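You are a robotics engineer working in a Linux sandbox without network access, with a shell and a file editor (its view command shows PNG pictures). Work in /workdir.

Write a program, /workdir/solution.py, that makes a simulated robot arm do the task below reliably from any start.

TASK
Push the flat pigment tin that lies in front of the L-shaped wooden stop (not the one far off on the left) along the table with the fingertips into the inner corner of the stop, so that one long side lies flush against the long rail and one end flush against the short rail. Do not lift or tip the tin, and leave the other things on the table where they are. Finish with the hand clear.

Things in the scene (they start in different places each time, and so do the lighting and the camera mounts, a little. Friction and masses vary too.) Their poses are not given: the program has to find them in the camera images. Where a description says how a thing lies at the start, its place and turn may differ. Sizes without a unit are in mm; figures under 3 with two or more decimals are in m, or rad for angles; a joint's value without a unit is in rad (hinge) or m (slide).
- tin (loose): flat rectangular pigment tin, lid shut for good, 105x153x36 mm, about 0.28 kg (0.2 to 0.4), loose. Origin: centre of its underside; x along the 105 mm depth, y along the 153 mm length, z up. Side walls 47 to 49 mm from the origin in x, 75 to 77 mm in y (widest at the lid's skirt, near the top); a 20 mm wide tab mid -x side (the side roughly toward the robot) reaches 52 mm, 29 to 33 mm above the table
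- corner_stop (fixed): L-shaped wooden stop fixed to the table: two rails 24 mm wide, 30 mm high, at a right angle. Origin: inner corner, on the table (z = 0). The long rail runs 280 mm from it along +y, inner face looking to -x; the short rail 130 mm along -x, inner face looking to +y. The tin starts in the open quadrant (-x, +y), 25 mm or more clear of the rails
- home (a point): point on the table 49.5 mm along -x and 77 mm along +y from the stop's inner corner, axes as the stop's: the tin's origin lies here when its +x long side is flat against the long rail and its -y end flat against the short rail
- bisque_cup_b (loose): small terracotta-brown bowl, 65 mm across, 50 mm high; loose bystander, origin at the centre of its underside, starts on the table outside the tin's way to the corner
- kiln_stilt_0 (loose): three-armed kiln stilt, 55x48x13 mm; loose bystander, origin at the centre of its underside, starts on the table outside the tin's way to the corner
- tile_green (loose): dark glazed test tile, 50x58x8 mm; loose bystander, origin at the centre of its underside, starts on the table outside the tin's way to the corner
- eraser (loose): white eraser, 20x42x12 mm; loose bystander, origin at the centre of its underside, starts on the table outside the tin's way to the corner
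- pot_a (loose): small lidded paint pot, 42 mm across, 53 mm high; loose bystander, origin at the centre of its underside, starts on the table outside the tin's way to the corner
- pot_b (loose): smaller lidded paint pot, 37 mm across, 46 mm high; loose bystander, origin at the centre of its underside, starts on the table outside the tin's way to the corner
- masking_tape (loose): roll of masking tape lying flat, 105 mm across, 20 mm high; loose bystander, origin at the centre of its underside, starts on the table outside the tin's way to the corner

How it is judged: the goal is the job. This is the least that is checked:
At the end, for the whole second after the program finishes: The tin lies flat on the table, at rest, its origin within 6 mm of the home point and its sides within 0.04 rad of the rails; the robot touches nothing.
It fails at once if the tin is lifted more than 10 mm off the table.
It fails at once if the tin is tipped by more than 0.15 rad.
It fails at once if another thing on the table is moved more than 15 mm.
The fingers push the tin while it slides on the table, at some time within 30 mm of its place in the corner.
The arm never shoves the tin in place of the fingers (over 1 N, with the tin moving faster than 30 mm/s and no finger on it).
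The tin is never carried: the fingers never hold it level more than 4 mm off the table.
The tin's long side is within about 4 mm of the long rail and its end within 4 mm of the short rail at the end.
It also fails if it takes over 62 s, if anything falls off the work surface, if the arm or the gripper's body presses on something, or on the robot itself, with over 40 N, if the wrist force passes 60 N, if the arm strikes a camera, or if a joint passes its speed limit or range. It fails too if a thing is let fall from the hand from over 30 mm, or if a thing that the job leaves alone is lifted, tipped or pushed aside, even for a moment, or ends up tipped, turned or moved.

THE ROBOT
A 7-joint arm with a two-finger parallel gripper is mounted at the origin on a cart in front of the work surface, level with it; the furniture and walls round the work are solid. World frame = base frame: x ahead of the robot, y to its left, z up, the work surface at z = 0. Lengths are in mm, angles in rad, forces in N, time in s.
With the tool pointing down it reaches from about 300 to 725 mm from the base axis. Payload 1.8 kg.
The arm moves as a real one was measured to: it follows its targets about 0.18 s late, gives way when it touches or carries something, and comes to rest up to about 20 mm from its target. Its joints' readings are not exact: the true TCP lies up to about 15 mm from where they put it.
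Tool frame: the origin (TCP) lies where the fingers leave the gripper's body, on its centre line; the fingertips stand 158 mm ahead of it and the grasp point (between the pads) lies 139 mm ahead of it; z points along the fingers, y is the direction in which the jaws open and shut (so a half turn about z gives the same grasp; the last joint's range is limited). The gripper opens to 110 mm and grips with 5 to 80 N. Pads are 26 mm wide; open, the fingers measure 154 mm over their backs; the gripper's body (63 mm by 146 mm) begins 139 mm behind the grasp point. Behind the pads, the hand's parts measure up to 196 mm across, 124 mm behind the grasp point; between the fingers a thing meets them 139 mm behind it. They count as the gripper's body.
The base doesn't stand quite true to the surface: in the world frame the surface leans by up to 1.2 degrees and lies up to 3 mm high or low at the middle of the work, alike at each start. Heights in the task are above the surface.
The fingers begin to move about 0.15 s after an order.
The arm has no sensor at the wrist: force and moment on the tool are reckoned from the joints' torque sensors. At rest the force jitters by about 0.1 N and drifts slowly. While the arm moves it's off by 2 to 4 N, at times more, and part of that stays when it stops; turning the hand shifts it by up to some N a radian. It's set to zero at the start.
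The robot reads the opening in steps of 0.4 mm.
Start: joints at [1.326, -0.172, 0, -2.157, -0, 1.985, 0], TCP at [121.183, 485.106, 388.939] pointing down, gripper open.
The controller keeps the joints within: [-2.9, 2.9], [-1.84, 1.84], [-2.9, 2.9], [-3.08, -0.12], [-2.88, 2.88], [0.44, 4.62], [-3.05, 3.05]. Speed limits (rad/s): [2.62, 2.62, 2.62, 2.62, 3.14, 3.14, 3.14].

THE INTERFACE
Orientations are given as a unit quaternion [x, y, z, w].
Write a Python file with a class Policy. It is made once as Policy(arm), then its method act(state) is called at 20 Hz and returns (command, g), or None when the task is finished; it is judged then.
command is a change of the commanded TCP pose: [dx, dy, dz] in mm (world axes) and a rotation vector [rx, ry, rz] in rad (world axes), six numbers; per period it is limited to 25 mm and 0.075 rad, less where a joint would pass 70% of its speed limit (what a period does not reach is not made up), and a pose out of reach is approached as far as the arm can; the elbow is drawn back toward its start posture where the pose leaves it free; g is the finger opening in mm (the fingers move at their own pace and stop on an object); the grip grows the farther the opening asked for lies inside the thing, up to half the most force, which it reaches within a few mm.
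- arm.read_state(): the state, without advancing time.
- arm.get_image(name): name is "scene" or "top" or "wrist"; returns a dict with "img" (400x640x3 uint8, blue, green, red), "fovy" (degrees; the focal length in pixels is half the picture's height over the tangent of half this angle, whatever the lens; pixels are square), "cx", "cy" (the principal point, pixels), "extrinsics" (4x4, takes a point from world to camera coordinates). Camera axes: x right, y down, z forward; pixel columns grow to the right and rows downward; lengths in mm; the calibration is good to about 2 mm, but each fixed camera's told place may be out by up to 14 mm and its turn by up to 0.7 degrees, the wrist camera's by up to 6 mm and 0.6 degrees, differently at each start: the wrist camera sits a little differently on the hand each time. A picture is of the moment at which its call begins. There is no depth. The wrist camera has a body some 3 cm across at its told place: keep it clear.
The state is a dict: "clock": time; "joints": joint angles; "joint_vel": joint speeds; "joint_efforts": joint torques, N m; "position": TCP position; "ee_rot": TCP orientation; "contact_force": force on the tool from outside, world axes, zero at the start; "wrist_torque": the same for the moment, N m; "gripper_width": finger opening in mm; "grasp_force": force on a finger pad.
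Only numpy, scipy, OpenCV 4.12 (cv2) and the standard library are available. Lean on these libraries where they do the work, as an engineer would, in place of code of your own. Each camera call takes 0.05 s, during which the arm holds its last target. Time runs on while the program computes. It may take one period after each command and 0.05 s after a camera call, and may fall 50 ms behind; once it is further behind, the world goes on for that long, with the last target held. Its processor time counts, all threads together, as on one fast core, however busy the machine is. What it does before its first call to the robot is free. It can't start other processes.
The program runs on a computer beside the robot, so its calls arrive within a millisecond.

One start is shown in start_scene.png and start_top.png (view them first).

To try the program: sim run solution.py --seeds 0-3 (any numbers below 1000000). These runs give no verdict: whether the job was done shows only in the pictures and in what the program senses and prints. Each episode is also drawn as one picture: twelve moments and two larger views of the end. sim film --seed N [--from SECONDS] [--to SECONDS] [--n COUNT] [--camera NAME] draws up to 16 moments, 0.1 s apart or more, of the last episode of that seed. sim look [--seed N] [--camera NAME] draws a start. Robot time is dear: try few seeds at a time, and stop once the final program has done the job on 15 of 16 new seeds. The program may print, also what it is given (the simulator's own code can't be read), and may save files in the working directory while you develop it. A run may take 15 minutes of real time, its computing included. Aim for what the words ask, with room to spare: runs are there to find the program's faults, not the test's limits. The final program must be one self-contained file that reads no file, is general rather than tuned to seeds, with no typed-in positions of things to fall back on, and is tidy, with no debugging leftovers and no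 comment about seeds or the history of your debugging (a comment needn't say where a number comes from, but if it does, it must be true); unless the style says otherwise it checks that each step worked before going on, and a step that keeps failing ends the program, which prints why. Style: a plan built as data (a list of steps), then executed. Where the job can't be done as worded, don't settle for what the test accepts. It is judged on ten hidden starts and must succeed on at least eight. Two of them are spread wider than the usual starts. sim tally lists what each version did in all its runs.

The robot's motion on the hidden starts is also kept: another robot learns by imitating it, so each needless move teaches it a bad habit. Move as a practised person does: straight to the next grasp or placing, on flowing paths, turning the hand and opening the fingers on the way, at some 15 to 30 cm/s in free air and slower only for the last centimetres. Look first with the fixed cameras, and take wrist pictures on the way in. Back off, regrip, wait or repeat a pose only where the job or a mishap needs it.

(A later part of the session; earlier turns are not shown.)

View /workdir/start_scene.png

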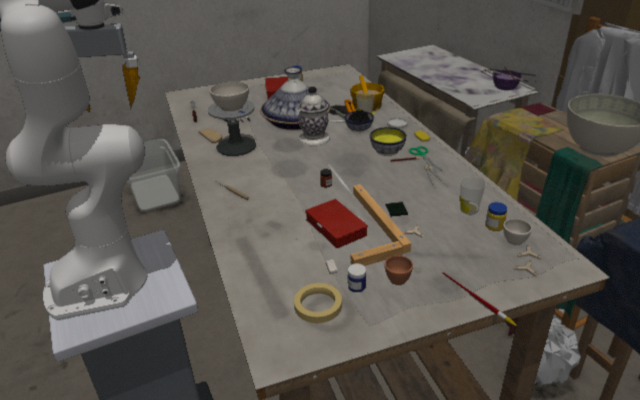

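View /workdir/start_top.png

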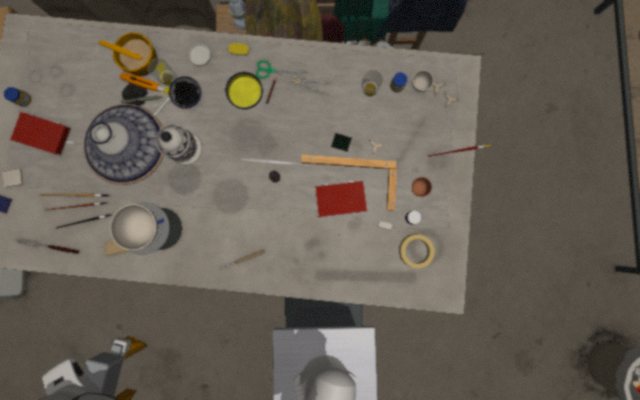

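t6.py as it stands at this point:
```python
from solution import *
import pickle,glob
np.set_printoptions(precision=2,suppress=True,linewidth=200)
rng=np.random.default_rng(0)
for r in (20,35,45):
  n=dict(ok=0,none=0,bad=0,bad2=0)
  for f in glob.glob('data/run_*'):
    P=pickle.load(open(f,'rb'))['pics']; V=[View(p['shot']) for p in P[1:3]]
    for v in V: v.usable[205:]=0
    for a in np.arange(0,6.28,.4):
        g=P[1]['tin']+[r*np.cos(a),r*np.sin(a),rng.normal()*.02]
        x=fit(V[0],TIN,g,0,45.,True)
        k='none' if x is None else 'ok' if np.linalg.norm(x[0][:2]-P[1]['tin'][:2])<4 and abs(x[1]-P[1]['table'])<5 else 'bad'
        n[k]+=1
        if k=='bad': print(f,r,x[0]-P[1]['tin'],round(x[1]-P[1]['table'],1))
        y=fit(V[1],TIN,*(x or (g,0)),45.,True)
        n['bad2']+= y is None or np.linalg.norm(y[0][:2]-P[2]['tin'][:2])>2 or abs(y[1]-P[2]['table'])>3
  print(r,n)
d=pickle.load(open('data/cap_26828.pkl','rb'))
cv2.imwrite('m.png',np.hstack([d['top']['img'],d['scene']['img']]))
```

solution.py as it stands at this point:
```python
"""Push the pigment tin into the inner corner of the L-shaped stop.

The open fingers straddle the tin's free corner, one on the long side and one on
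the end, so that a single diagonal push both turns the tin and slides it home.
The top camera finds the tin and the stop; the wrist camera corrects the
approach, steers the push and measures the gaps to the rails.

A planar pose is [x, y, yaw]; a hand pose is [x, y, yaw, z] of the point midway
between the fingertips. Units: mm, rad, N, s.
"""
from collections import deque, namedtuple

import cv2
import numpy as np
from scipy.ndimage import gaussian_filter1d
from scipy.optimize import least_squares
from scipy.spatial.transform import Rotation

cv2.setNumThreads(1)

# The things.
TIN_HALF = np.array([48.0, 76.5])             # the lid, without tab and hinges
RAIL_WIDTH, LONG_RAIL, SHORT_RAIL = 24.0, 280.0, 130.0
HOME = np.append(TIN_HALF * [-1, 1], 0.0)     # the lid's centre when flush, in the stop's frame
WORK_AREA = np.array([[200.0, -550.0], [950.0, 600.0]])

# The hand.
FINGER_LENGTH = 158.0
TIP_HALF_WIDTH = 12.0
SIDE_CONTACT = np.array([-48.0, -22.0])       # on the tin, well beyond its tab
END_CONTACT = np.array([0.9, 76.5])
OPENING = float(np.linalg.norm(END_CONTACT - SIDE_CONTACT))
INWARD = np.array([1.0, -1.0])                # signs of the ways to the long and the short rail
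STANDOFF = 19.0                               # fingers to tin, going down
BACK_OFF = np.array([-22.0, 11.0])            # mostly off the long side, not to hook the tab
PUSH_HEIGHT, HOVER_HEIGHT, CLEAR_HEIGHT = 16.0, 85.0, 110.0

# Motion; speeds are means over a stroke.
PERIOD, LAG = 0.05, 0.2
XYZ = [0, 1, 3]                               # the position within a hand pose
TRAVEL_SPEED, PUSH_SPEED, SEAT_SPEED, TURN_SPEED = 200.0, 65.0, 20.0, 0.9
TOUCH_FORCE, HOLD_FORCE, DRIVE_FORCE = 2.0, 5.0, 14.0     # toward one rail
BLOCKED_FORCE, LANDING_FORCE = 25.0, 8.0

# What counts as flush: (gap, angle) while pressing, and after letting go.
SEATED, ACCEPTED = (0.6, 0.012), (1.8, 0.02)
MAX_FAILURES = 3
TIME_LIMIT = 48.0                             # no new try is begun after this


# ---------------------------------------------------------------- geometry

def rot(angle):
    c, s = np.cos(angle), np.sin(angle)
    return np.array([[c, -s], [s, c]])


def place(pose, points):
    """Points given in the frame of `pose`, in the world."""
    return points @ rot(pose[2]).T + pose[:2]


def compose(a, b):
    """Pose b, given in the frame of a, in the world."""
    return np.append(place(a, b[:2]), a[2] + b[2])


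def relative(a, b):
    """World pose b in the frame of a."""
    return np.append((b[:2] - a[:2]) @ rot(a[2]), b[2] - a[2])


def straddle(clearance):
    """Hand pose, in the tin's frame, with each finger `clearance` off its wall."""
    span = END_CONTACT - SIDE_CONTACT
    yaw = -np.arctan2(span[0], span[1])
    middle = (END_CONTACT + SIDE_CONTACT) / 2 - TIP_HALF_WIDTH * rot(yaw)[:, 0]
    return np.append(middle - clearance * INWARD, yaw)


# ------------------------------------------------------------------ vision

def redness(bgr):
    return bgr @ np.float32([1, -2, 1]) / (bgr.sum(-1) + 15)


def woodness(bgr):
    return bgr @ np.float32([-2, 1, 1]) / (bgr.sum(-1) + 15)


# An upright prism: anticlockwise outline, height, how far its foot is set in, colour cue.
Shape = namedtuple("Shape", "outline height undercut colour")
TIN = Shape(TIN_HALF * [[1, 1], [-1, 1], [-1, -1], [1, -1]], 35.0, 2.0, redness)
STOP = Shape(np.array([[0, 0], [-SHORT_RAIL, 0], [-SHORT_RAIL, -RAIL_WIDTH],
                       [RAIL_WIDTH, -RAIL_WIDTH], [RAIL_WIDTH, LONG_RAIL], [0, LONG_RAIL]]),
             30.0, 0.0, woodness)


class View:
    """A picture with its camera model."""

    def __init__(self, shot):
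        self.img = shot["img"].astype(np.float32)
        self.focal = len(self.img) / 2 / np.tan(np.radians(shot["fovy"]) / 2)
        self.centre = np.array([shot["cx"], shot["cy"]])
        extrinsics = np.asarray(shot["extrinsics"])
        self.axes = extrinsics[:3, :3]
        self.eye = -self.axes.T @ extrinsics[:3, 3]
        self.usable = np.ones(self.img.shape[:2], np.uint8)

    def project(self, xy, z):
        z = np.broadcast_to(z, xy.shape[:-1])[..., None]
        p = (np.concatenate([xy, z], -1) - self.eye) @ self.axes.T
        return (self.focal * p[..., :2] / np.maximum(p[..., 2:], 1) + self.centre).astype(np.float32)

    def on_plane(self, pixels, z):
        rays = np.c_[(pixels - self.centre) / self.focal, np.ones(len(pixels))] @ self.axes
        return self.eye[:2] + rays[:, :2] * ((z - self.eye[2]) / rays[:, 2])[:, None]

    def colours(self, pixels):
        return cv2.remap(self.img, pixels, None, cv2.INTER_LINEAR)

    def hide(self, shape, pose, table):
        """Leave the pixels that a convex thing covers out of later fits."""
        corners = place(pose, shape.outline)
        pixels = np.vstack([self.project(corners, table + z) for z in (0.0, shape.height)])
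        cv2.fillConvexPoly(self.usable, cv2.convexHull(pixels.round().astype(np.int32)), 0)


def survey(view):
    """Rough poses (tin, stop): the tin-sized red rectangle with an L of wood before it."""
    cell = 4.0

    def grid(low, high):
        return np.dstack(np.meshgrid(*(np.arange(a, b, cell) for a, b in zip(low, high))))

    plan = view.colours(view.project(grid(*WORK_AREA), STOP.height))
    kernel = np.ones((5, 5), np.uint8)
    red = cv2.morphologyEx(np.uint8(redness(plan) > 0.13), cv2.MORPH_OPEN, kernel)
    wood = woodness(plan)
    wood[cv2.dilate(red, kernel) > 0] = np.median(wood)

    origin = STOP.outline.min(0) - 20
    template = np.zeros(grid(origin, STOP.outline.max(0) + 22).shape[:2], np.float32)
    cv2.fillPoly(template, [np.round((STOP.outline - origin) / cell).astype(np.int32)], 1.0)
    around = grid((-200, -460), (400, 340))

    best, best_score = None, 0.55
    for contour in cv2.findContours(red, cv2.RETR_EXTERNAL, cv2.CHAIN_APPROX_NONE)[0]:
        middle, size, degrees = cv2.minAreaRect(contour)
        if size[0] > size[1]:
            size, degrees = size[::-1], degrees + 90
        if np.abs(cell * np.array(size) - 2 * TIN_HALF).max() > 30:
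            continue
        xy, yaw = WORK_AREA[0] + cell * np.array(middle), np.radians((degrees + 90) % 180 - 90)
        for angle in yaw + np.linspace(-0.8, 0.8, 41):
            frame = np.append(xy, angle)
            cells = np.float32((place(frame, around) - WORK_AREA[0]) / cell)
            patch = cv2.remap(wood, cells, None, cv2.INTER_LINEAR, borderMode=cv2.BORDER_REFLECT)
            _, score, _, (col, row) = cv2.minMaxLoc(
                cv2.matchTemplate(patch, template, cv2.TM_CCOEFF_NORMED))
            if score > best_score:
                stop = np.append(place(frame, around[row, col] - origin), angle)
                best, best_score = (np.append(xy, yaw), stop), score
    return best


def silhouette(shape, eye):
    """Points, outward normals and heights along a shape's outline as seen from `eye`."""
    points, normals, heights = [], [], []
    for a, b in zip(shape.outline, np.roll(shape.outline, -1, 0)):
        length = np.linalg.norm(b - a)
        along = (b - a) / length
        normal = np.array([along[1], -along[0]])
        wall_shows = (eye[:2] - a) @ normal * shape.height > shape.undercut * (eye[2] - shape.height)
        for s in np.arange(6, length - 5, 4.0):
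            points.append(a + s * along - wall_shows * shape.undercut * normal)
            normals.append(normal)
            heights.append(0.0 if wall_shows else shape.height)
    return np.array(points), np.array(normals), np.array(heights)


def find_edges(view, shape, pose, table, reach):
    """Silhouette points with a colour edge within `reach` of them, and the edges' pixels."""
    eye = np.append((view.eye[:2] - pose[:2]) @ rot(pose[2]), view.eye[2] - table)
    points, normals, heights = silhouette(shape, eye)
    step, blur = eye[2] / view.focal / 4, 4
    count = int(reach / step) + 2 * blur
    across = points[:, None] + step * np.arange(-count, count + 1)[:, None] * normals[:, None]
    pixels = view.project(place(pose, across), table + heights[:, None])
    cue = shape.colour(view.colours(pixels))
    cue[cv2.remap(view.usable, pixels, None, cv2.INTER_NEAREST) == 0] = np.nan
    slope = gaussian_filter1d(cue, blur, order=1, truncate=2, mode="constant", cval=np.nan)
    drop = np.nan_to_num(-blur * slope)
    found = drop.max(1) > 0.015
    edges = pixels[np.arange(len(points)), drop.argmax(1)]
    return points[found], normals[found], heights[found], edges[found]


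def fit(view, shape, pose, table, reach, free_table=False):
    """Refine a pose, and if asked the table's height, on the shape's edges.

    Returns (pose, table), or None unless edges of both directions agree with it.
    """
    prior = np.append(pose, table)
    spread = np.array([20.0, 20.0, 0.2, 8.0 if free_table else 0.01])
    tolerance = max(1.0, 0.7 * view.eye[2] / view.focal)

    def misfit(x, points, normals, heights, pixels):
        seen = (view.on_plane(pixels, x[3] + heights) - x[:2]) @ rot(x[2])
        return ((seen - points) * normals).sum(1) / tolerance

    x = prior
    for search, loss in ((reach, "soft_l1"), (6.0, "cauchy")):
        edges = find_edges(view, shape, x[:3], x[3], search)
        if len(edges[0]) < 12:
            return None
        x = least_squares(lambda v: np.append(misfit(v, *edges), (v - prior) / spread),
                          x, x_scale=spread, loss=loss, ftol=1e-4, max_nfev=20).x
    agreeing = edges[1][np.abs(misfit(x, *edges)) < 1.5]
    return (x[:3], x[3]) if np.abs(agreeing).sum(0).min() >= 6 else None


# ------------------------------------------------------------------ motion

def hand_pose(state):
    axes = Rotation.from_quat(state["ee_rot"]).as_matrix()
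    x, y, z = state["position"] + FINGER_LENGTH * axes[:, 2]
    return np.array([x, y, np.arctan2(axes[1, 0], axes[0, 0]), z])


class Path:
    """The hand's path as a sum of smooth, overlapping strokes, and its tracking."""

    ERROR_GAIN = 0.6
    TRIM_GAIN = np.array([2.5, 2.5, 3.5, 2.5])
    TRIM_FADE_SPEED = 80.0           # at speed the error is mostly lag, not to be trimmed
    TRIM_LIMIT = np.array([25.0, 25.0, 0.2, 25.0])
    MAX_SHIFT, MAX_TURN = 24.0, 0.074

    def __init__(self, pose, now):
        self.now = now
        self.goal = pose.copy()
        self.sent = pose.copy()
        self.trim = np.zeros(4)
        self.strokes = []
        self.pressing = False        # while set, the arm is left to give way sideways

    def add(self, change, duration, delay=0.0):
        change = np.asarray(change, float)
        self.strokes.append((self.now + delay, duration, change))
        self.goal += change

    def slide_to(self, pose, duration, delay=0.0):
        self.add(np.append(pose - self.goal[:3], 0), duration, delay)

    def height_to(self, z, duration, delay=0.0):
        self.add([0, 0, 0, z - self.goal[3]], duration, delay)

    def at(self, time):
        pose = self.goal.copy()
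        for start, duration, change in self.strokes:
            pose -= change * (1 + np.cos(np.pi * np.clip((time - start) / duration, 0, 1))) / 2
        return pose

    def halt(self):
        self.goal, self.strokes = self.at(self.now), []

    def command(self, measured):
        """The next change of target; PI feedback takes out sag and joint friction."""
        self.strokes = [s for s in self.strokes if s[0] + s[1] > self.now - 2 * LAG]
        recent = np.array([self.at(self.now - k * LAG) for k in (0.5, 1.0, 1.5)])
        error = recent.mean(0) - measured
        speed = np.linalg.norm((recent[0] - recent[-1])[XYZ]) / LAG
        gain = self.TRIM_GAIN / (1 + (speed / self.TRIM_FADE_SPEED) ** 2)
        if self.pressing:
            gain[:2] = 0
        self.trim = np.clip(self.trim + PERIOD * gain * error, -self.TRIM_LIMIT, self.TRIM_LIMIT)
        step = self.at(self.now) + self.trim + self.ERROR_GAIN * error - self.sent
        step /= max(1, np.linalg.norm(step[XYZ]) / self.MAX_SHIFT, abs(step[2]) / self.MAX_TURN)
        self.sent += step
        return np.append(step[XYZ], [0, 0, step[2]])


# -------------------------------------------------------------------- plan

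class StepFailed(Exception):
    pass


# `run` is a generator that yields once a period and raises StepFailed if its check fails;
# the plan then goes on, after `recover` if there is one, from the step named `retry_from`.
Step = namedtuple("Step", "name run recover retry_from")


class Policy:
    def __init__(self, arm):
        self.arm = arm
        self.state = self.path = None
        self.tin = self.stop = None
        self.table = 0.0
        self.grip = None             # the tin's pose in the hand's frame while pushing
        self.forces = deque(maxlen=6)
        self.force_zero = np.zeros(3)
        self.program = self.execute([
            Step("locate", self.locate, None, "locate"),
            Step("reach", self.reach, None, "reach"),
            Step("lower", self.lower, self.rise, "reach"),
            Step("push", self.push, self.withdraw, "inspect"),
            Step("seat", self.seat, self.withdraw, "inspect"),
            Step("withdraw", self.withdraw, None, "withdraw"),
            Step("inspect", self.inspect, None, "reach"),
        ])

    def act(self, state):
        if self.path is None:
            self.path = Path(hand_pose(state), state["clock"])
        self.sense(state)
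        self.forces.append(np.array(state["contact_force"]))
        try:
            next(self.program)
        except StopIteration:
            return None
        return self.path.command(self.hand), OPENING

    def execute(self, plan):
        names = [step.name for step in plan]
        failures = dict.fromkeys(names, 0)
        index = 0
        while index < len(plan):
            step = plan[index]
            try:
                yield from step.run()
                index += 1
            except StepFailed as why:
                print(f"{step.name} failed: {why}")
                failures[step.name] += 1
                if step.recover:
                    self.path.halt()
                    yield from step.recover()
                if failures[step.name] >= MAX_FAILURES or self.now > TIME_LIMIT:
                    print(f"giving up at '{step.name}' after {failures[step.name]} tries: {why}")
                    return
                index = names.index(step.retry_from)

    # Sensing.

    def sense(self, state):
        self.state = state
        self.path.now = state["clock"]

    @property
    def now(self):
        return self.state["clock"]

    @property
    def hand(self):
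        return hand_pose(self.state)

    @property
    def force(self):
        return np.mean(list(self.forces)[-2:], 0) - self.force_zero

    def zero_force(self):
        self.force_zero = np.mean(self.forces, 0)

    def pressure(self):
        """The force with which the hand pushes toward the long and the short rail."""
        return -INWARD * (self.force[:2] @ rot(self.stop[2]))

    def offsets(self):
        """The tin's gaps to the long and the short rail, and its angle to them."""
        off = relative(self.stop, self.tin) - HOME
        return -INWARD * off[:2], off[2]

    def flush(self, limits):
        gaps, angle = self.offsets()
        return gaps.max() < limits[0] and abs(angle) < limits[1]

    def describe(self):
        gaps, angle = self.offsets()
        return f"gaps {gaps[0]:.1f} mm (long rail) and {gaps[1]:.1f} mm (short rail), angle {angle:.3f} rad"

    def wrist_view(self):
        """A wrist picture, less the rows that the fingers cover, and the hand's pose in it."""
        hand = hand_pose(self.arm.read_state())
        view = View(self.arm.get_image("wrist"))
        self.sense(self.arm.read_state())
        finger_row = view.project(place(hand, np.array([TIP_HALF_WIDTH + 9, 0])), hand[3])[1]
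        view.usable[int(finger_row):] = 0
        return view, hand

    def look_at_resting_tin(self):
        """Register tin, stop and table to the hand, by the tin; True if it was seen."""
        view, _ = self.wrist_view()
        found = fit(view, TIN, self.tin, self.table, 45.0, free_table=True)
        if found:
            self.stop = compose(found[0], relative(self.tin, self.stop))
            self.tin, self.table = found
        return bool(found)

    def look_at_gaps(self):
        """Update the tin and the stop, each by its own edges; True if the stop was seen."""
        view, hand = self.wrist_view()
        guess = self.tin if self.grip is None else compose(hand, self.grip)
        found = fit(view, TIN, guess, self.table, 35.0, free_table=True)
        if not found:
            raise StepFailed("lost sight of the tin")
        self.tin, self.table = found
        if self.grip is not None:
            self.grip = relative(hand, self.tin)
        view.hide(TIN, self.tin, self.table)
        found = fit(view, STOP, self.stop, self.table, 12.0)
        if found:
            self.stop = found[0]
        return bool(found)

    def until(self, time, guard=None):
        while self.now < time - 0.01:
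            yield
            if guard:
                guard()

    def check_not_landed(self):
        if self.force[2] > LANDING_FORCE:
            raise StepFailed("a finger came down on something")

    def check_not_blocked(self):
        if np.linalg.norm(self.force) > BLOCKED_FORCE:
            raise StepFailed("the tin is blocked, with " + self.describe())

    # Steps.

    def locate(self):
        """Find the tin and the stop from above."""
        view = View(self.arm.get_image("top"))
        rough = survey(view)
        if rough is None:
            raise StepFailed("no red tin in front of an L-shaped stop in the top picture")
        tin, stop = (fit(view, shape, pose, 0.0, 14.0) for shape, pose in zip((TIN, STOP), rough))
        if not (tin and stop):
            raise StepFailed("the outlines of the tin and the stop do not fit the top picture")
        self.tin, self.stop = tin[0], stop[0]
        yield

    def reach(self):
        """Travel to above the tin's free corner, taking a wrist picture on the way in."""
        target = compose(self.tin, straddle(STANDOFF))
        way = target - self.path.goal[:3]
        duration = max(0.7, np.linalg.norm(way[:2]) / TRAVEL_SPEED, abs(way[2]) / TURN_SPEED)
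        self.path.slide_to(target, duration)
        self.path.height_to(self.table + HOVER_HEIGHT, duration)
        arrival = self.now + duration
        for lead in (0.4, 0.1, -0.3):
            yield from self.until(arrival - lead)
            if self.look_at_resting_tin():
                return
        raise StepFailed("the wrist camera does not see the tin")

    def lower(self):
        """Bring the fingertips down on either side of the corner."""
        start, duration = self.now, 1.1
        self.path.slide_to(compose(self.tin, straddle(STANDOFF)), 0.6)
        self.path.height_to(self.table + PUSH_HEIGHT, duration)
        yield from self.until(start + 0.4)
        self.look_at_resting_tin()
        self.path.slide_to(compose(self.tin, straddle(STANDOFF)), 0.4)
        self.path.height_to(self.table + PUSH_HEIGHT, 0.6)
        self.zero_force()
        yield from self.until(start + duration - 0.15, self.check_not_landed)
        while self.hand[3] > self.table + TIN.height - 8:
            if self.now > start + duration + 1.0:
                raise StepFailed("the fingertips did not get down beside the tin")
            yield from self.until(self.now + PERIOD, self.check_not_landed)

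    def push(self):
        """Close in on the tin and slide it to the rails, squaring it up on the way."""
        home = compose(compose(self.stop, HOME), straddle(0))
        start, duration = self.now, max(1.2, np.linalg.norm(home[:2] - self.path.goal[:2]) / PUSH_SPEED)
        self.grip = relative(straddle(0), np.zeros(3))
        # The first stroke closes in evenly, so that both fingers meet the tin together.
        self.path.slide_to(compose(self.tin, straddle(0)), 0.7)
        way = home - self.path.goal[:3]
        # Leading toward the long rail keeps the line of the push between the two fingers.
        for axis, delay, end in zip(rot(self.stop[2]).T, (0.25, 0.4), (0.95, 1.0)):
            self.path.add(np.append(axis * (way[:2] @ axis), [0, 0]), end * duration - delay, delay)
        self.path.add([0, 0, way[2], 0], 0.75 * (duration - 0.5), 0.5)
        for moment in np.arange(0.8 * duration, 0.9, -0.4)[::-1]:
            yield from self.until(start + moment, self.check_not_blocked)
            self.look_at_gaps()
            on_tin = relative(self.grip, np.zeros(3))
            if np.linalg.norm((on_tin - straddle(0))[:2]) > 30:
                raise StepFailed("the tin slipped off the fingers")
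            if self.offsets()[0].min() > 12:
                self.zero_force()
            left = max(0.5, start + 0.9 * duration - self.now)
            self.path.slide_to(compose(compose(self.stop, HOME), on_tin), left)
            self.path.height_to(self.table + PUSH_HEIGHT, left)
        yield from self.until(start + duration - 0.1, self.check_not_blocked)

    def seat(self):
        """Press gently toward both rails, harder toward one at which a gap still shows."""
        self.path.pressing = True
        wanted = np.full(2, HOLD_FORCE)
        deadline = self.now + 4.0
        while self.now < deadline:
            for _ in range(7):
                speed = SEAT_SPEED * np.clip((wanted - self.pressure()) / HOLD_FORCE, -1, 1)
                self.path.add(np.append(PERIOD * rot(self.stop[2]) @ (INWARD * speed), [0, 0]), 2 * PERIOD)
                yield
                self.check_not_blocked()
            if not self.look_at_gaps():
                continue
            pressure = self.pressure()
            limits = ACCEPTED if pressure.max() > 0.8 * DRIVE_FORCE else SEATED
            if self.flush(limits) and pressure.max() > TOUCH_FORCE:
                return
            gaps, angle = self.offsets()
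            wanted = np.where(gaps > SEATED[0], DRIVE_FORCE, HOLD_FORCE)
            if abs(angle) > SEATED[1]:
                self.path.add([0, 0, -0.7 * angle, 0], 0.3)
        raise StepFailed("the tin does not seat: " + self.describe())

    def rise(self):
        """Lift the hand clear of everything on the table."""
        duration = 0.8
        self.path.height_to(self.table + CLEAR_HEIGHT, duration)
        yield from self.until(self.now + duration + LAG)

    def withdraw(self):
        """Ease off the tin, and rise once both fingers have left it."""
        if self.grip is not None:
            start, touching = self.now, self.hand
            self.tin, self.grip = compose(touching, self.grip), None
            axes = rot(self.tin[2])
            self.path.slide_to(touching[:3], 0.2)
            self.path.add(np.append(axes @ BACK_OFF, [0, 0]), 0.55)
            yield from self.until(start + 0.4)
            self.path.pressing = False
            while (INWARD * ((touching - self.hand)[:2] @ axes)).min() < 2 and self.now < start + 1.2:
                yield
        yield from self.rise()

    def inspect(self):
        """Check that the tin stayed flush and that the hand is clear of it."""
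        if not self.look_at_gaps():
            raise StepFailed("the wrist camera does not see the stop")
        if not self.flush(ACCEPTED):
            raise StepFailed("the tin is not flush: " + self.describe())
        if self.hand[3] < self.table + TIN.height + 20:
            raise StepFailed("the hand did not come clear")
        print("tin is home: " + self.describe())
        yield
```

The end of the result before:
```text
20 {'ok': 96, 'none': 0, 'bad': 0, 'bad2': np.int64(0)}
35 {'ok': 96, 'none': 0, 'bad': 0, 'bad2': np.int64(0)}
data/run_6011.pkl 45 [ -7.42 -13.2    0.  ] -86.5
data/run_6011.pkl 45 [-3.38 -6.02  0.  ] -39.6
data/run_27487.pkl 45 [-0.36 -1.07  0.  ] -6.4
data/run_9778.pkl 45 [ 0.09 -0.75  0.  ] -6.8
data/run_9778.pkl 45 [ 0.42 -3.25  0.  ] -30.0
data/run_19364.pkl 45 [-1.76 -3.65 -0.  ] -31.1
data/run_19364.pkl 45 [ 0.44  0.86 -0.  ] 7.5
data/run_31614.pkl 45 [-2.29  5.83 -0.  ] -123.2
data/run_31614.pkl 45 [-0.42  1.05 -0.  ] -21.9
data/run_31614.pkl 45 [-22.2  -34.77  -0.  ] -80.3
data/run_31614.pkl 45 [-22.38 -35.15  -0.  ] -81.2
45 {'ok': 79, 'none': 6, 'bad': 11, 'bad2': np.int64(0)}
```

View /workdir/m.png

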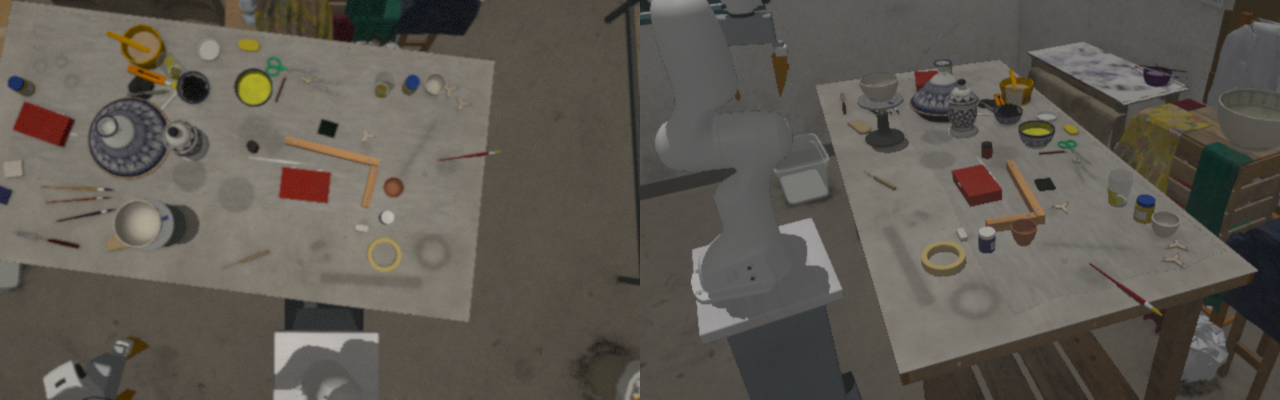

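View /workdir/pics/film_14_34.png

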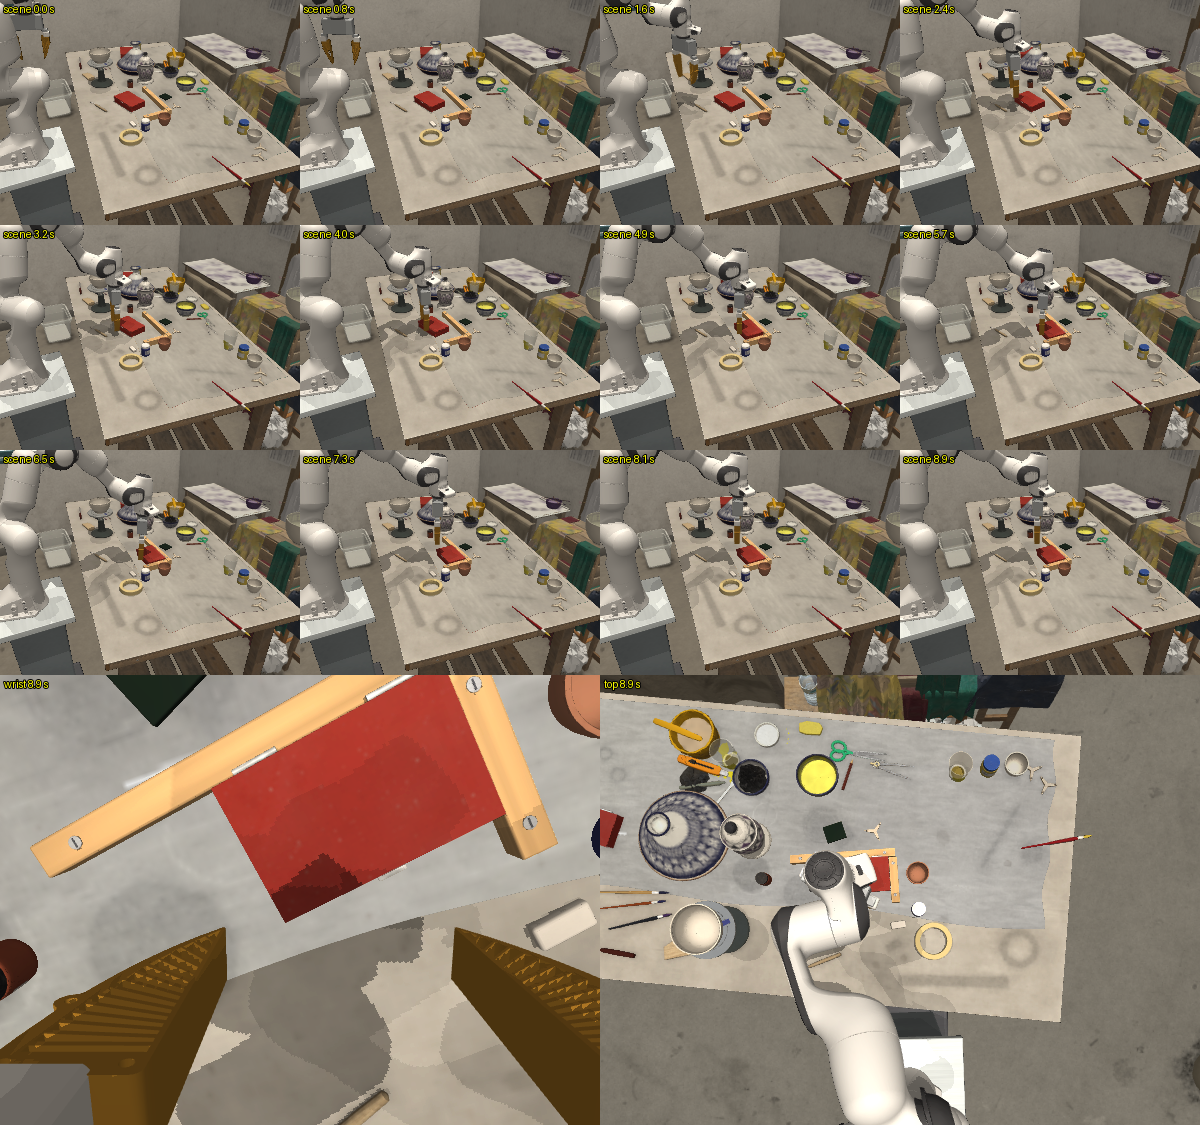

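```bash
cd /workdir; cat > ed.py <<'E'
s=open('solution.py').read()
def R(a,b):
    global s
    assert s.count(a)==1,a
    s=s.replace(a,b)
R("self.table, 45.0, free","self.table, 60.0, free")
R("[950.0, 600.0]])\n","[950.0, 600.0]])\nMAX_TABLE_OFFSET = 28.0                       # apparent height of the table, by lean and arm error\n")
R("""    return (x[:3], x[3]) if np.abs(agreeing).sum(0).min() >= 6 else None
""","""    if np.abs(agreeing).sum(0).min() < 6 or abs(x[3]) > MAX_TABLE_OFFSET:
        return None
    return x[:3], x[3]
""")
R("or None unless edges of both directions agree with it.","or None unless that is plausible and edges of both directions agree.")
R("# What counts as flush: (gap, angle) while pressing, and after letting go.","# What counts as flush, (gap, angle): aimed for, and accepted once pressed firmly or let go.")
open('solution.py','w').write(s)
E
python3 ed.py; sed -i 's/45\.,True/60.,True/g' t6.py; cat >> t6.py <<'E'
a,b=View(d['top']),View(d['scene'])
for name,p,q in(('bowl rim',(137,225),(238,81)),('plate',(144,225),(241,101))):
    z=min(range(300),key=lambda z:np.linalg.norm(a.on_plane(np.array([p]),z)-b.on_plane(np.array([q]),z))); print(name,z,a.on_plane(np.array([p]),z), 26*(1350-z)/a.focal)
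L=pickle.load(open('data/run_9778.pkl','rb'))['log']; c=a.on_plane(np.array([p]),z)[0]
print(min(np.linalg.norm(l['st']['position'][:2]-c) for l in L))
E
python3 t6.py; sim run solution.py --seeds 1000-1007
```

```text
20 {'ok': 96, 'none': 0, 'bad': 0, 'bad2': np.int64(0)}
35 {'ok': 96, 'none': 0, 'bad': 0, 'bad2': np.int64(0)}
45 {'ok': 95, 'none': 1, 'bad': 0, 'bad2': np.int64(0)}
bowl rim 217 [[481.46 505.93]] 68.73356946951726
plate 144 [[482.94 516.21]] 73.16212248917725
242.57782835470613
seed 1000: ran (8.5 s)
  peaks (forces smoothed over 0.04 s; joint_speed as a share of its limit): {'wrist_N': 5.55, 'joint_speed': 0.22}
  printed:
    tin is home: gaps -0.0 mm (long rail) and 0.0 mm (short rail), angle -0.002 rad
seed 1001: ran (9.05 s)
  peaks (forces smoothed over 0.04 s; joint_speed as a share of its limit): {'wrist_N': 4.79, 'joint_speed': 0.22}
  printed:
    tin is home: gaps -0.2 mm (long rail) and 0.4 mm (short rail), angle -0.001 rad
seed 1002: ran (9.3 s)
  peaks (forces smoothed over 0.04 s; joint_speed as a share of its limit): {'wrist_N': 5.6, 'joint_speed': 0.2}
  printed:
    tin is home: gaps -0.3 mm (long rail) and 0.0 mm (short rail), angle 0.000 rad
seed 1003: ran (9.55 s)
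  peaks (forces smoothed over 0.04 s; joint_speed as a share of its limit): {'wrist_N': 9.57, 'joint_speed': 0.22}
  printed:
    tin is home: gaps -0.3 mm (long rail) and 0.1 mm (short rail), angle 0.000 rad
seed 1004: ran (9.1 s)
  peaks (forces smoothed over 0.04 s; joint_speed as a share of its limit): {'wrist_N': 5.12, 'joint_speed': 0.22}
  printed:
    tin is home: gaps -0.3 mm (long rail) and 0.3 mm (short rail), angle 0.001 rad
seed 1005: ran (8.9 s)
  peaks (forces smoothed over 0.04 s; joint_speed as a share of its limit): {'wrist_N': 5.88, 'joint_speed': 0.23}
  printed:
    tin is home: gaps -0.4 mm (long rail) and 0.0 mm (short rail), angle -0.002 rad
seed 1006: ran (8.9 s)
  peaks (forces smoothed over 0.04 s; joint_speed as a share of its limit): {'wrist_N': 5.61, 'joint_speed': 0.22}
  printed:
    tin is home: gaps -0.3 mm (long rail) and 0.2 mm (short rail), angle -0.001 rad
seed 1007: ran (9.6 s)
  peaks (forces smoothed over 0.04 s; joint_speed as a share of its limit): {'wrist_N': 11.51, 'joint_speed': 0.26}
  printed:
    tin is home: gaps 0.2 mm (long rail) and 0.1 mm (short rail), angle 0.002 rad
seed 1000 drawn, picture: /workdir/pics/film_22_1000.png
seed 1001 drawn, picture: /workdir/pics/film_22_1001.png
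seed 1002 drawn, picture: /workdir/pics/film_22_1002.png
seed 1003 drawn, picture: /workdir/pics/film_22_1003.png
seed 1004 drawn, picture: /workdir/pics/film_22_1004.png
seed 1005 drawn, picture: /workdir/pics/film_22_1005.png
seed 1006 drawn, picture: /workdir/pics/film_22_1006.png
seed 1007 drawn, picture: /workdir/pics/film_22_1007.png
8 run
```

```bash
cd /workdir; sim run solution.py --seeds 1008-1015 | grep -v drawn; python3 -c "
import cv2,glob,numpy as np
I=[]
for s in range(1000,1016):
    f=cv2.imread(glob.glob(f'pics/film_*_{s}.png')[0])
    a=cv2.resize(f[65:160,90:195],(250,225));b=cv2.resize(f[515:610,990:1095],(250,225))
    I.append(np.vstack([np.hstack([a,b]),cv2.resize(f[675:945,:600],(500,225))]))
cv2.imwrite('m.png',np.vstack([np.hstack(I[i:i+4]) for i in range(0,16,4)]))
"; sim tally; sed -n '/^# ---.* plan/,$p' solution.py
```

View /workdir/m.png

```text
seed 1008: ran (9.1 s)
  peaks (forces smoothed over 0.04 s; joint_speed as a share of its limit): {'wrist_N': 5.09, 'joint_speed': 0.22}
  printed:
    tin is home: gaps -0.3 mm (long rail) and 0.5 mm (short rail), angle 0.002 rad
seed 1009: ran (9.15 s)
  peaks (forces smoothed over 0.04 s; joint_speed as a share of its limit): {'wrist_N': 8.04, 'joint_speed': 0.17}
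  printed:
    tin is home: gaps -0.0 mm (long rail) and 0.1 mm (short rail), angle 0.001 rad
seed 1010: ran (8.65 s)
  peaks (forces smoothed over 0.04 s; joint_speed as a share of its limit): {'wrist_N': 5.96, 'joint_speed': 0.23}
  printed:
    tin is home: gaps -0.4 mm (long rail) and 0.2 mm (short rail), angle -0.001 rad
seed 1011: ran (9.5 s)
  peaks (forces smoothed over 0.04 s; joint_speed as a share of its limit): {'wrist_N': 9.6, 'joint_speed': 0.18}
  printed:
    tin is home: gaps -0.1 mm (long rail) and 0.2 mm (short rail), angle -0.002 rad
seed 1012: ran (9.1 s)
  peaks (forces smoothed over 0.04 s; joint_speed as a share of its limit): {'wrist_N': 7.96, 'joint_speed': 0.18}
  printed:
    tin is home: gaps -0.0 mm (long rail) and 0.1 mm (short rail), angle 0.002 rad
seed 1013: ran (8.55 s)
  peaks (forces smoothed over 0.04 s; joint_speed as a share of its limit): {'wrist_N': 5.67, 'joint_speed': 0.2}
  printed:
    tin is home: gaps -0.4 mm (long rail) and 0.4 mm (short rail), angle -0.001 rad
seed 1014: ran (8.45 s)
  peaks (forces smoothed over 0.04 s; joint_speed as a share of its limit): {'wrist_N': 5.62, 'joint_speed': 0.18}
  printed:
    tin is home: gaps -0.2 mm (long rail) and 0.1 mm (short rail), angle 0.001 rad
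seed 1015: ran (9.3 s)
  peaks (forces smoothed over 0.04 s; joint_speed as a share of its limit): {'wrist_N': 8.67, 'joint_speed': 0.23}
  printed:
    tin is home: gaps -0.1 mm (long rail) and 0.1 mm (short rail), angle 0.001 rad
8 run
version 1, cap.py: 2 runs, on seeds 0-1; peak wrist force 0 N, highest fall 0 mm, largest shift of a thing to be left alone 0 mm
version 2, exp1.py: 1 runs, on seeds 0; peak wrist force 2 N, highest fall 0 mm, largest shift of a thing to be left alone 0 mm
version 3, dbg.py: 1 runs, on seeds 0; peak wrist force 9 N, highest fall 0 mm, largest shift of a thing to be left alone 0 mm
version 4, dbg.py: 4 runs, on seeds 1,11,13,35; peak wrist force 10 N, highest fall 0 mm, largest shift of a thing to be left alone 0 mm
version 5, dbg.py: 6 runs, on seeds 1-2,9,22,25,34; peak wrist force 8 N, highest fall 0 mm, largest shift of a thing to be left alone 0 mm
version 6, solution.py as it stands: 16 runs, on seeds 1000-1015; peak wrist force 12 N, highest fall 0 mm, largest shift of a thing to be left alone 0 mm
# -------------------------------------------------------------------- plan

class StepFailed(Exception):
    pass


# `run` is a generator that yields once a period and raises StepFailed if its check fails;
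# the plan then goes on, after `recover` if there is one, from the step named `retry_from`.
Step = namedtuple("Step", "name run recover retry_from")


class Policy:
    def __init__(self, arm):
        self.arm = arm
        self.state = self.path = None
        self.tin = self.stop = None
        self.table = 0.0
        self.grip = None             # the tin's pose in the hand's frame while pushing
        self.forces = deque(maxlen=6)
        self.force_zero = np.zeros(3)
        self.program = self.execute([
            Step("locate", self.locate, None, "locate"),
            Step("reach", self.reach, None, "reach"),
            Step("lower", self.lower, self.rise, "reach"),
            Step("push", self.push, self.withdraw, "inspect"),
            Step("seat", self.seat, self.withdraw, "inspect"),
            Step("withdraw", self.withdraw, None, "withdraw"),
            Step("inspect", self.inspect, None, "reach"),
        ])

    def act(self, state):
        if self.path is None:
            self.path = Path(hand_pose(state), state["clock"])
        self.sense(state)
        self.forces.append(np.array(state["contact_force"]))
        try:
            next(self.program)
        except StopIteration:
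            return None
        return self.path.command(self.hand), OPENING

    def execute(self, plan):
        names = [step.name for step in plan]
        failures = dict.fromkeys(names, 0)
        index = 0
        while index < len(plan):
            step = plan[index]
            try:
                yield from step.run()
                index += 1
            except StepFailed as why:
                print(f"{step.name} failed: {why}")
                failures[step.name] += 1
                if step.recover:
                    self.path.halt()
                    yield from step.recover()
                if failures[step.name] >= MAX_FAILURES or self.now > TIME_LIMIT:
                    print(f"giving up at '{step.name}' after {failures[step.name]} tries: {why}")
                    return
                index = names.index(step.retry_from)

    # Sensing.

    def sense(self, state):
        self.state = state
        self.path.now = state["clock"]

    @property
    def now(self):
        return self.state["clock"]

    @property
    def hand(self):
        return hand_pose(self.state)

    @property
    def force(self):
        return np.mean(list(self.forces)[-2:], 0) - self.force_zero

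    def zero_force(self):
        self.force_zero = np.mean(self.forces, 0)

    def pressure(self):
        """The force with which the hand pushes toward the long and the short rail."""
        return -INWARD * (self.force[:2] @ rot(self.stop[2]))

    def offsets(self):
        """The tin's gaps to the long and the short rail, and its angle to them."""
        off = relative(self.stop, self.tin) - HOME
        return -INWARD * off[:2], off[2]

    def flush(self, limits):
        gaps, angle = self.offsets()
        return gaps.max() < limits[0] and abs(angle) < limits[1]

    def describe(self):
        gaps, angle = self.offsets()
        return f"gaps {gaps[0]:.1f} mm (long rail) and {gaps[1]:.1f} mm (short rail), angle {angle:.3f} rad"

    def wrist_view(self):
        """A wrist picture, less the rows that the fingers cover, and the hand's pose in it."""
        hand = hand_pose(self.arm.read_state())
        view = View(self.arm.get_image("wrist"))
        self.sense(self.arm.read_state())
        finger_row = view.project(place(hand, np.array([TIP_HALF_WIDTH + 9, 0])), hand[3])[1]
        view.usable[int(finger_row):] = 0
        return view, hand

    def look_at_resting_tin(self):
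        """Register tin, stop and table to the hand, by the tin; True if it was seen."""
        view, _ = self.wrist_view()
        found = fit(view, TIN, self.tin, self.table, 60.0, free_table=True)
        if found:
            self.stop = compose(found[0], relative(self.tin, self.stop))
            self.tin, self.table = found
        return bool(found)

    def look_at_gaps(self):
        """Update the tin and the stop, each by its own edges; True if the stop was seen."""
        view, hand = self.wrist_view()
        guess = self.tin if self.grip is None else compose(hand, self.grip)
        found = fit(view, TIN, guess, self.table, 35.0, free_table=True)
        if not found:
            raise StepFailed("lost sight of the tin")
        self.tin, self.table = found
        if self.grip is not None:
            self.grip = relative(hand, self.tin)
        view.hide(TIN, self.tin, self.table)
        found = fit(view, STOP, self.stop, self.table, 12.0)
        if found:
            self.stop = found[0]
        return bool(found)

    def until(self, time, guard=None):
        while self.now < time - 0.01:
            yield
            if guard:
                guard()

    def check_not_landed(self):
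        if self.force[2] > LANDING_FORCE:
            raise StepFailed("a finger came down on something")

    def check_not_blocked(self):
        if np.linalg.norm(self.force) > BLOCKED_FORCE:
            raise StepFailed("the tin is blocked, with " + self.describe())

    # Steps.

    def locate(self):
        """Find the tin and the stop from above."""
        view = View(self.arm.get_image("top"))
        rough = survey(view)
        if rough is None:
            raise StepFailed("no red tin in front of an L-shaped stop in the top picture")
        tin, stop = (fit(view, shape, pose, 0.0, 14.0) for shape, pose in zip((TIN, STOP), rough))
        if not (tin and stop):
            raise StepFailed("the outlines of the tin and the stop do not fit the top picture")
        self.tin, self.stop = tin[0], stop[0]
        yield

    def reach(self):
        """Travel to above the tin's free corner, taking a wrist picture on the way in."""
        target = compose(self.tin, straddle(STANDOFF))
        way = target - self.path.goal[:3]
        duration = max(0.7, np.linalg.norm(way[:2]) / TRAVEL_SPEED, abs(way[2]) / TURN_SPEED)
        self.path.slide_to(target, duration)
        self.path.height_to(self.table + HOVER_HEIGHT, duration)
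        arrival = self.now + duration
        for lead in (0.4, 0.1, -0.3):
            yield from self.until(arrival - lead)
            if self.look_at_resting_tin():
                return
        raise StepFailed("the wrist camera does not see the tin")

    def lower(self):
        """Bring the fingertips down on either side of the corner."""
        start, duration = self.now, 1.1
        self.path.slide_to(compose(self.tin, straddle(STANDOFF)), 0.6)
        self.path.height_to(self.table + PUSH_HEIGHT, duration)
        yield from self.until(start + 0.4)
        self.look_at_resting_tin()
        self.path.slide_to(compose(self.tin, straddle(STANDOFF)), 0.4)
        self.path.height_to(self.table + PUSH_HEIGHT, 0.6)
        self.zero_force()
        yield from self.until(start + duration - 0.15, self.check_not_landed)
        while self.hand[3] > self.table + TIN.height - 8:
            if self.now > start + duration + 1.0:
                raise StepFailed("the fingertips did not get down beside the tin")
            yield from self.until(self.now + PERIOD, self.check_not_landed)

    def push(self):
        """Close in on the tin and slide it to the rails, squaring it up on the way."""
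        home = compose(compose(self.stop, HOME), straddle(0))
        start, duration = self.now, max(1.2, np.linalg.norm(home[:2] - self.path.goal[:2]) / PUSH_SPEED)
        self.grip = relative(straddle(0), np.zeros(3))
        # The first stroke closes in evenly, so that both fingers meet the tin together.
        self.path.slide_to(compose(self.tin, straddle(0)), 0.7)
        way = home - self.path.goal[:3]
        # Leading toward the long rail keeps the line of the push between the two fingers.
        for axis, delay, end in zip(rot(self.stop[2]).T, (0.25, 0.4), (0.95, 1.0)):
            self.path.add(np.append(axis * (way[:2] @ axis), [0, 0]), end * duration - delay, delay)
        self.path.add([0, 0, way[2], 0], 0.75 * (duration - 0.5), 0.5)
        for moment in np.arange(0.8 * duration, 0.9, -0.4)[::-1]:
            yield from self.until(start + moment, self.check_not_blocked)
            self.look_at_gaps()
            on_tin = relative(self.grip, np.zeros(3))
            if np.linalg.norm((on_tin - straddle(0))[:2]) > 30:
                raise StepFailed("the tin slipped off the fingers")
            if self.offsets()[0].min() > 12:
                self.zero_force()
            left = max(0.5, start + 0.9 * duration - self.now)
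            self.path.slide_to(compose(compose(self.stop, HOME), on_tin), left)
            self.path.height_to(self.table + PUSH_HEIGHT, left)
        yield from self.until(start + duration - 0.1, self.check_not_blocked)

    def seat(self):
        """Press gently toward both rails, harder toward one at which a gap still shows."""
        self.path.pressing = True
        wanted = np.full(2, HOLD_FORCE)
        deadline = self.now + 4.0
        while self.now < deadline:
            for _ in range(7):
                speed = SEAT_SPEED * np.clip((wanted - self.pressure()) / HOLD_FORCE, -1, 1)
                self.path.add(np.append(PERIOD * rot(self.stop[2]) @ (INWARD * speed), [0, 0]), 2 * PERIOD)
                yield
                self.check_not_blocked()
            if not self.look_at_gaps():
                continue
            pressure = self.pressure()
            limits = ACCEPTED if pressure.max() > 0.8 * DRIVE_FORCE else SEATED
            if self.flush(limits) and pressure.max() > TOUCH_FORCE:
                return
            gaps, angle = self.offsets()
            wanted = np.where(gaps > SEATED[0], DRIVE_FORCE, HOLD_FORCE)
            if abs(angle) > SEATED[1]:
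                self.path.add([0, 0, -0.7 * angle, 0], 0.3)
        raise StepFailed("the tin does not seat: " + self.describe())

    def rise(self):
        """Lift the hand clear of everything on the table."""
        duration = 0.8
        self.path.height_to(self.table + CLEAR_HEIGHT, duration)
        yield from self.until(self.now + duration + LAG)

    def withdraw(self):
        """Ease off the tin, and rise once both fingers have left it."""
        if self.grip is not None:
            start, touching = self.now, self.hand
            self.tin, self.grip = compose(touching, self.grip), None
            axes = rot(self.tin[2])
            self.path.slide_to(touching[:3], 0.2)
            self.path.add(np.append(axes @ BACK_OFF, [0, 0]), 0.55)
            yield from self.until(start + 0.4)
            self.path.pressing = False
            while (INWARD * ((touching - self.hand)[:2] @ axes)).min() < 2 and self.now < start + 1.2:
                yield
        yield from self.rise()

    def inspect(self):
        """Check that the tin stayed flush and that the hand is clear of it."""
        if not self.look_at_gaps():
            raise StepFailed("the wrist camera does not see the stop")
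        if not self.flush(ACCEPTED):
            raise StepFailed("the tin is not flush: " + self.describe())
        if self.hand[3] < self.table + TIN.height + 20:
            raise StepFailed("the hand did not come clear")
        print("tin is home: " + self.describe())
        yield
```

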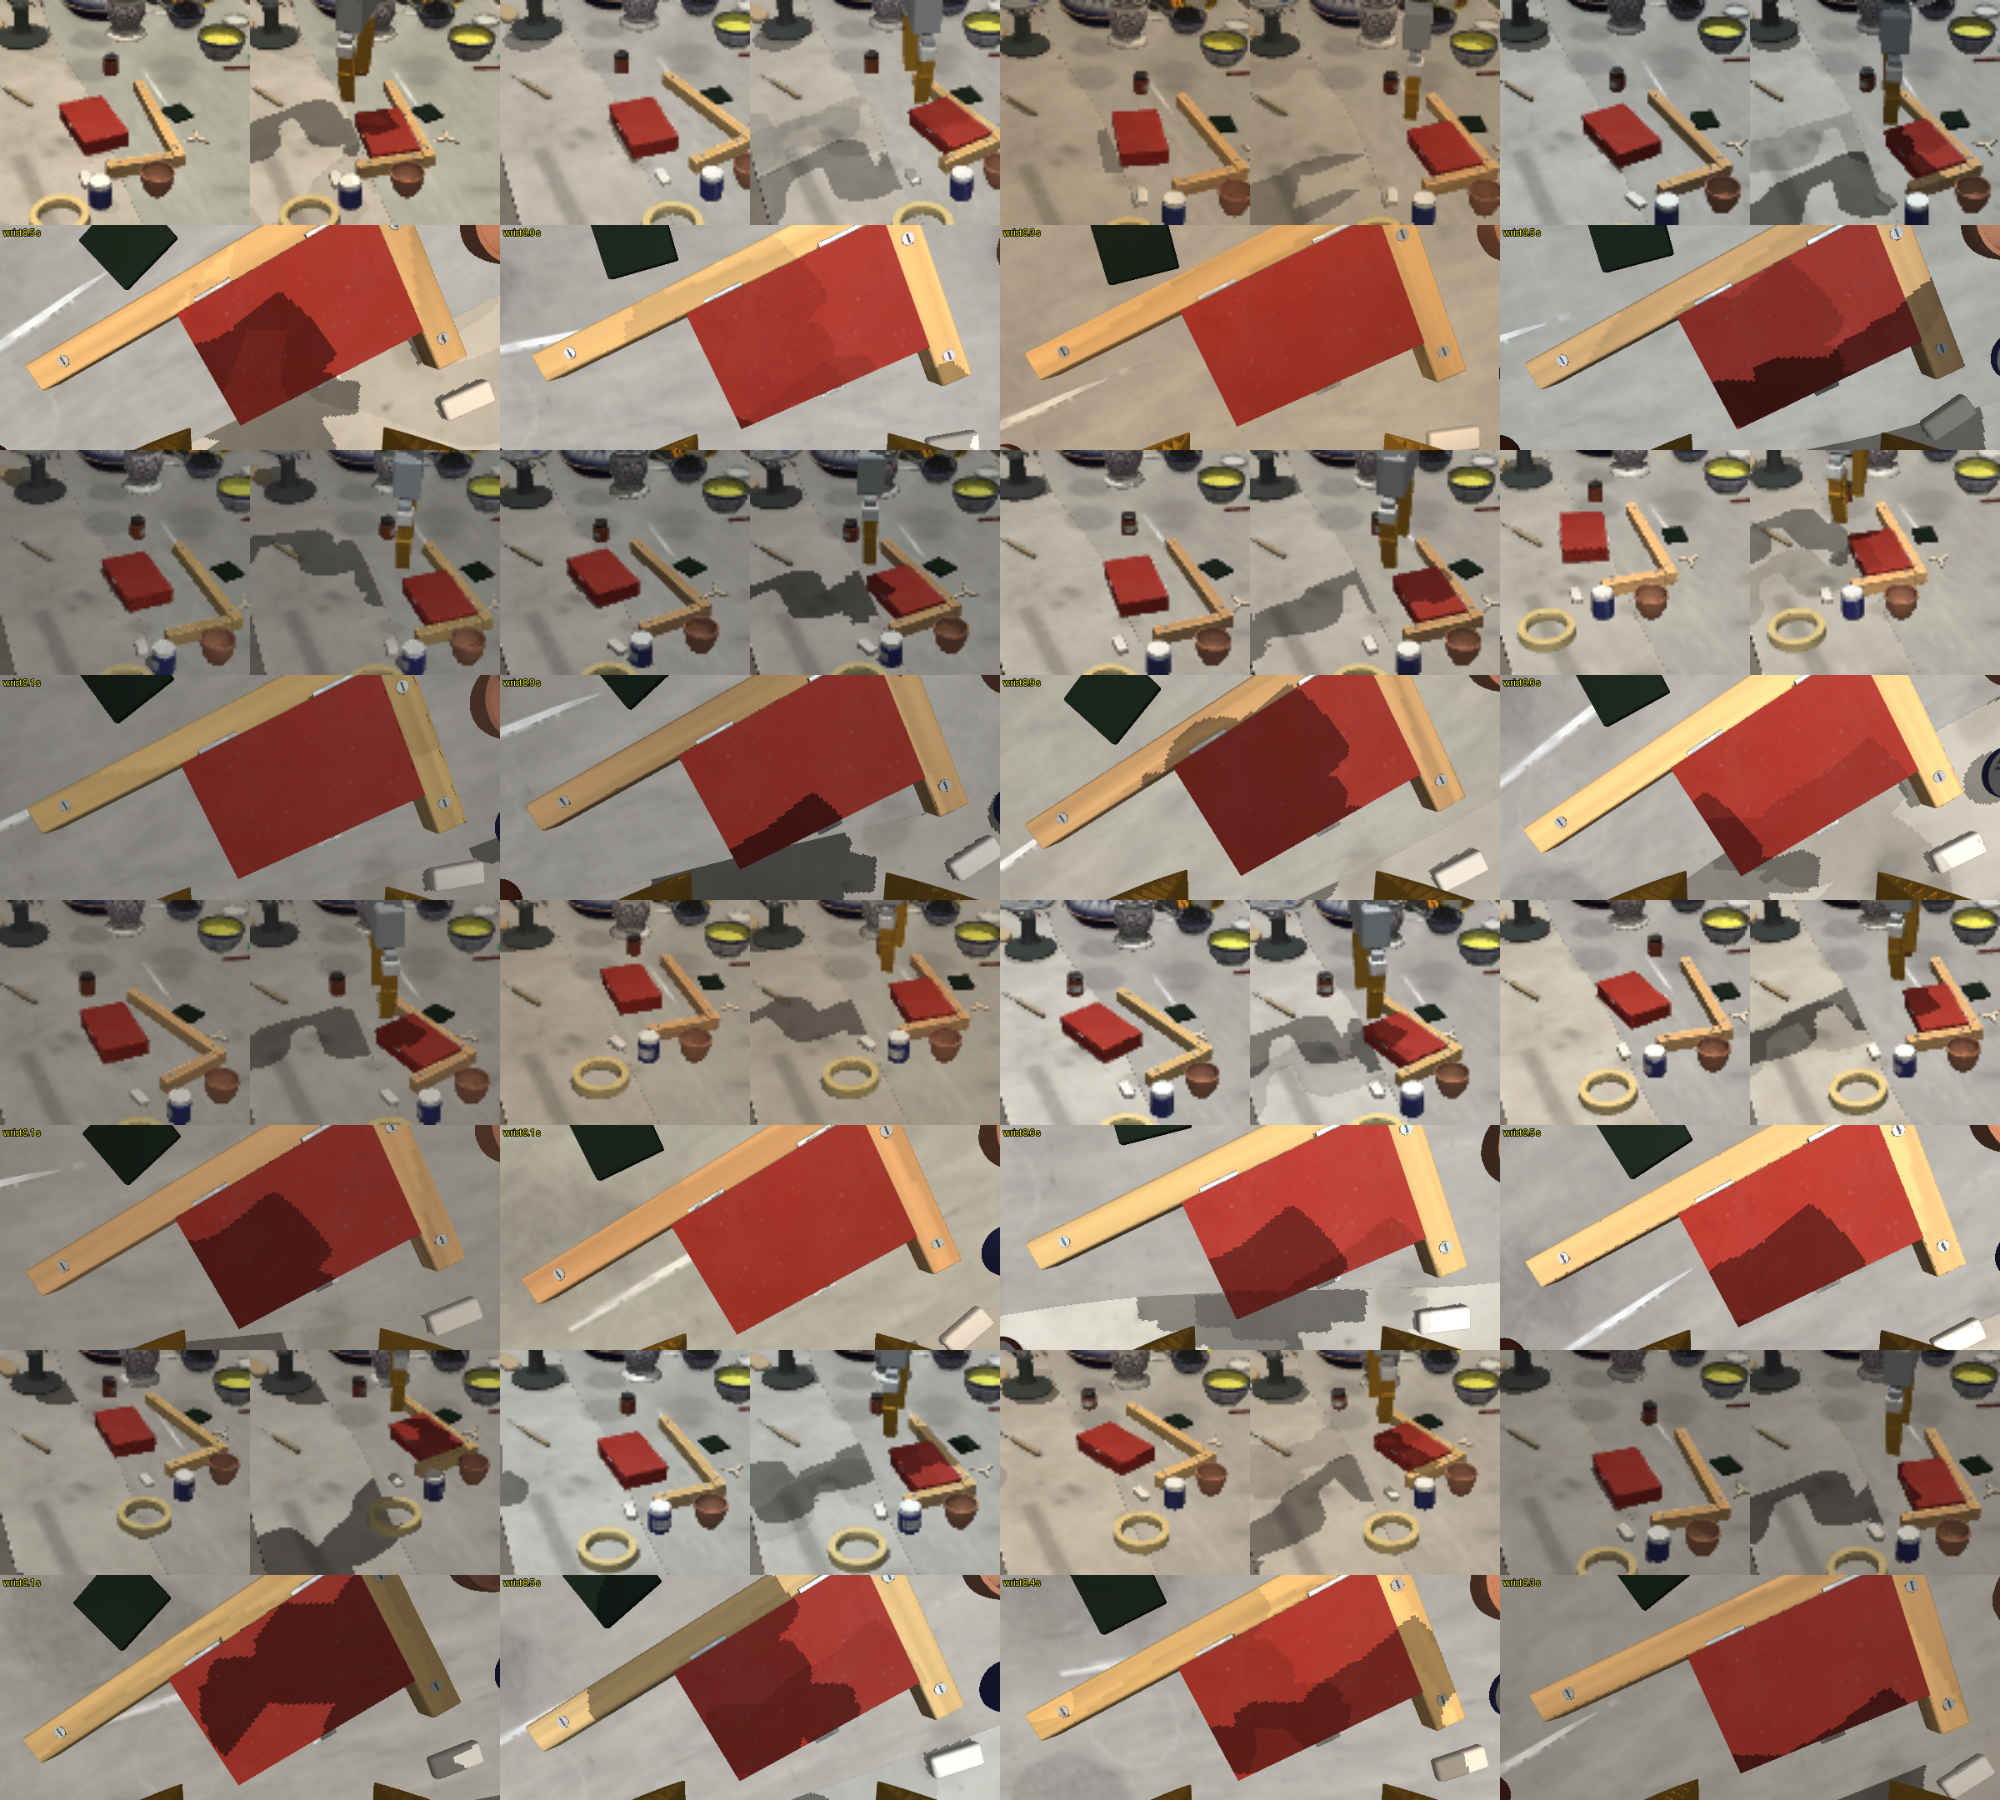

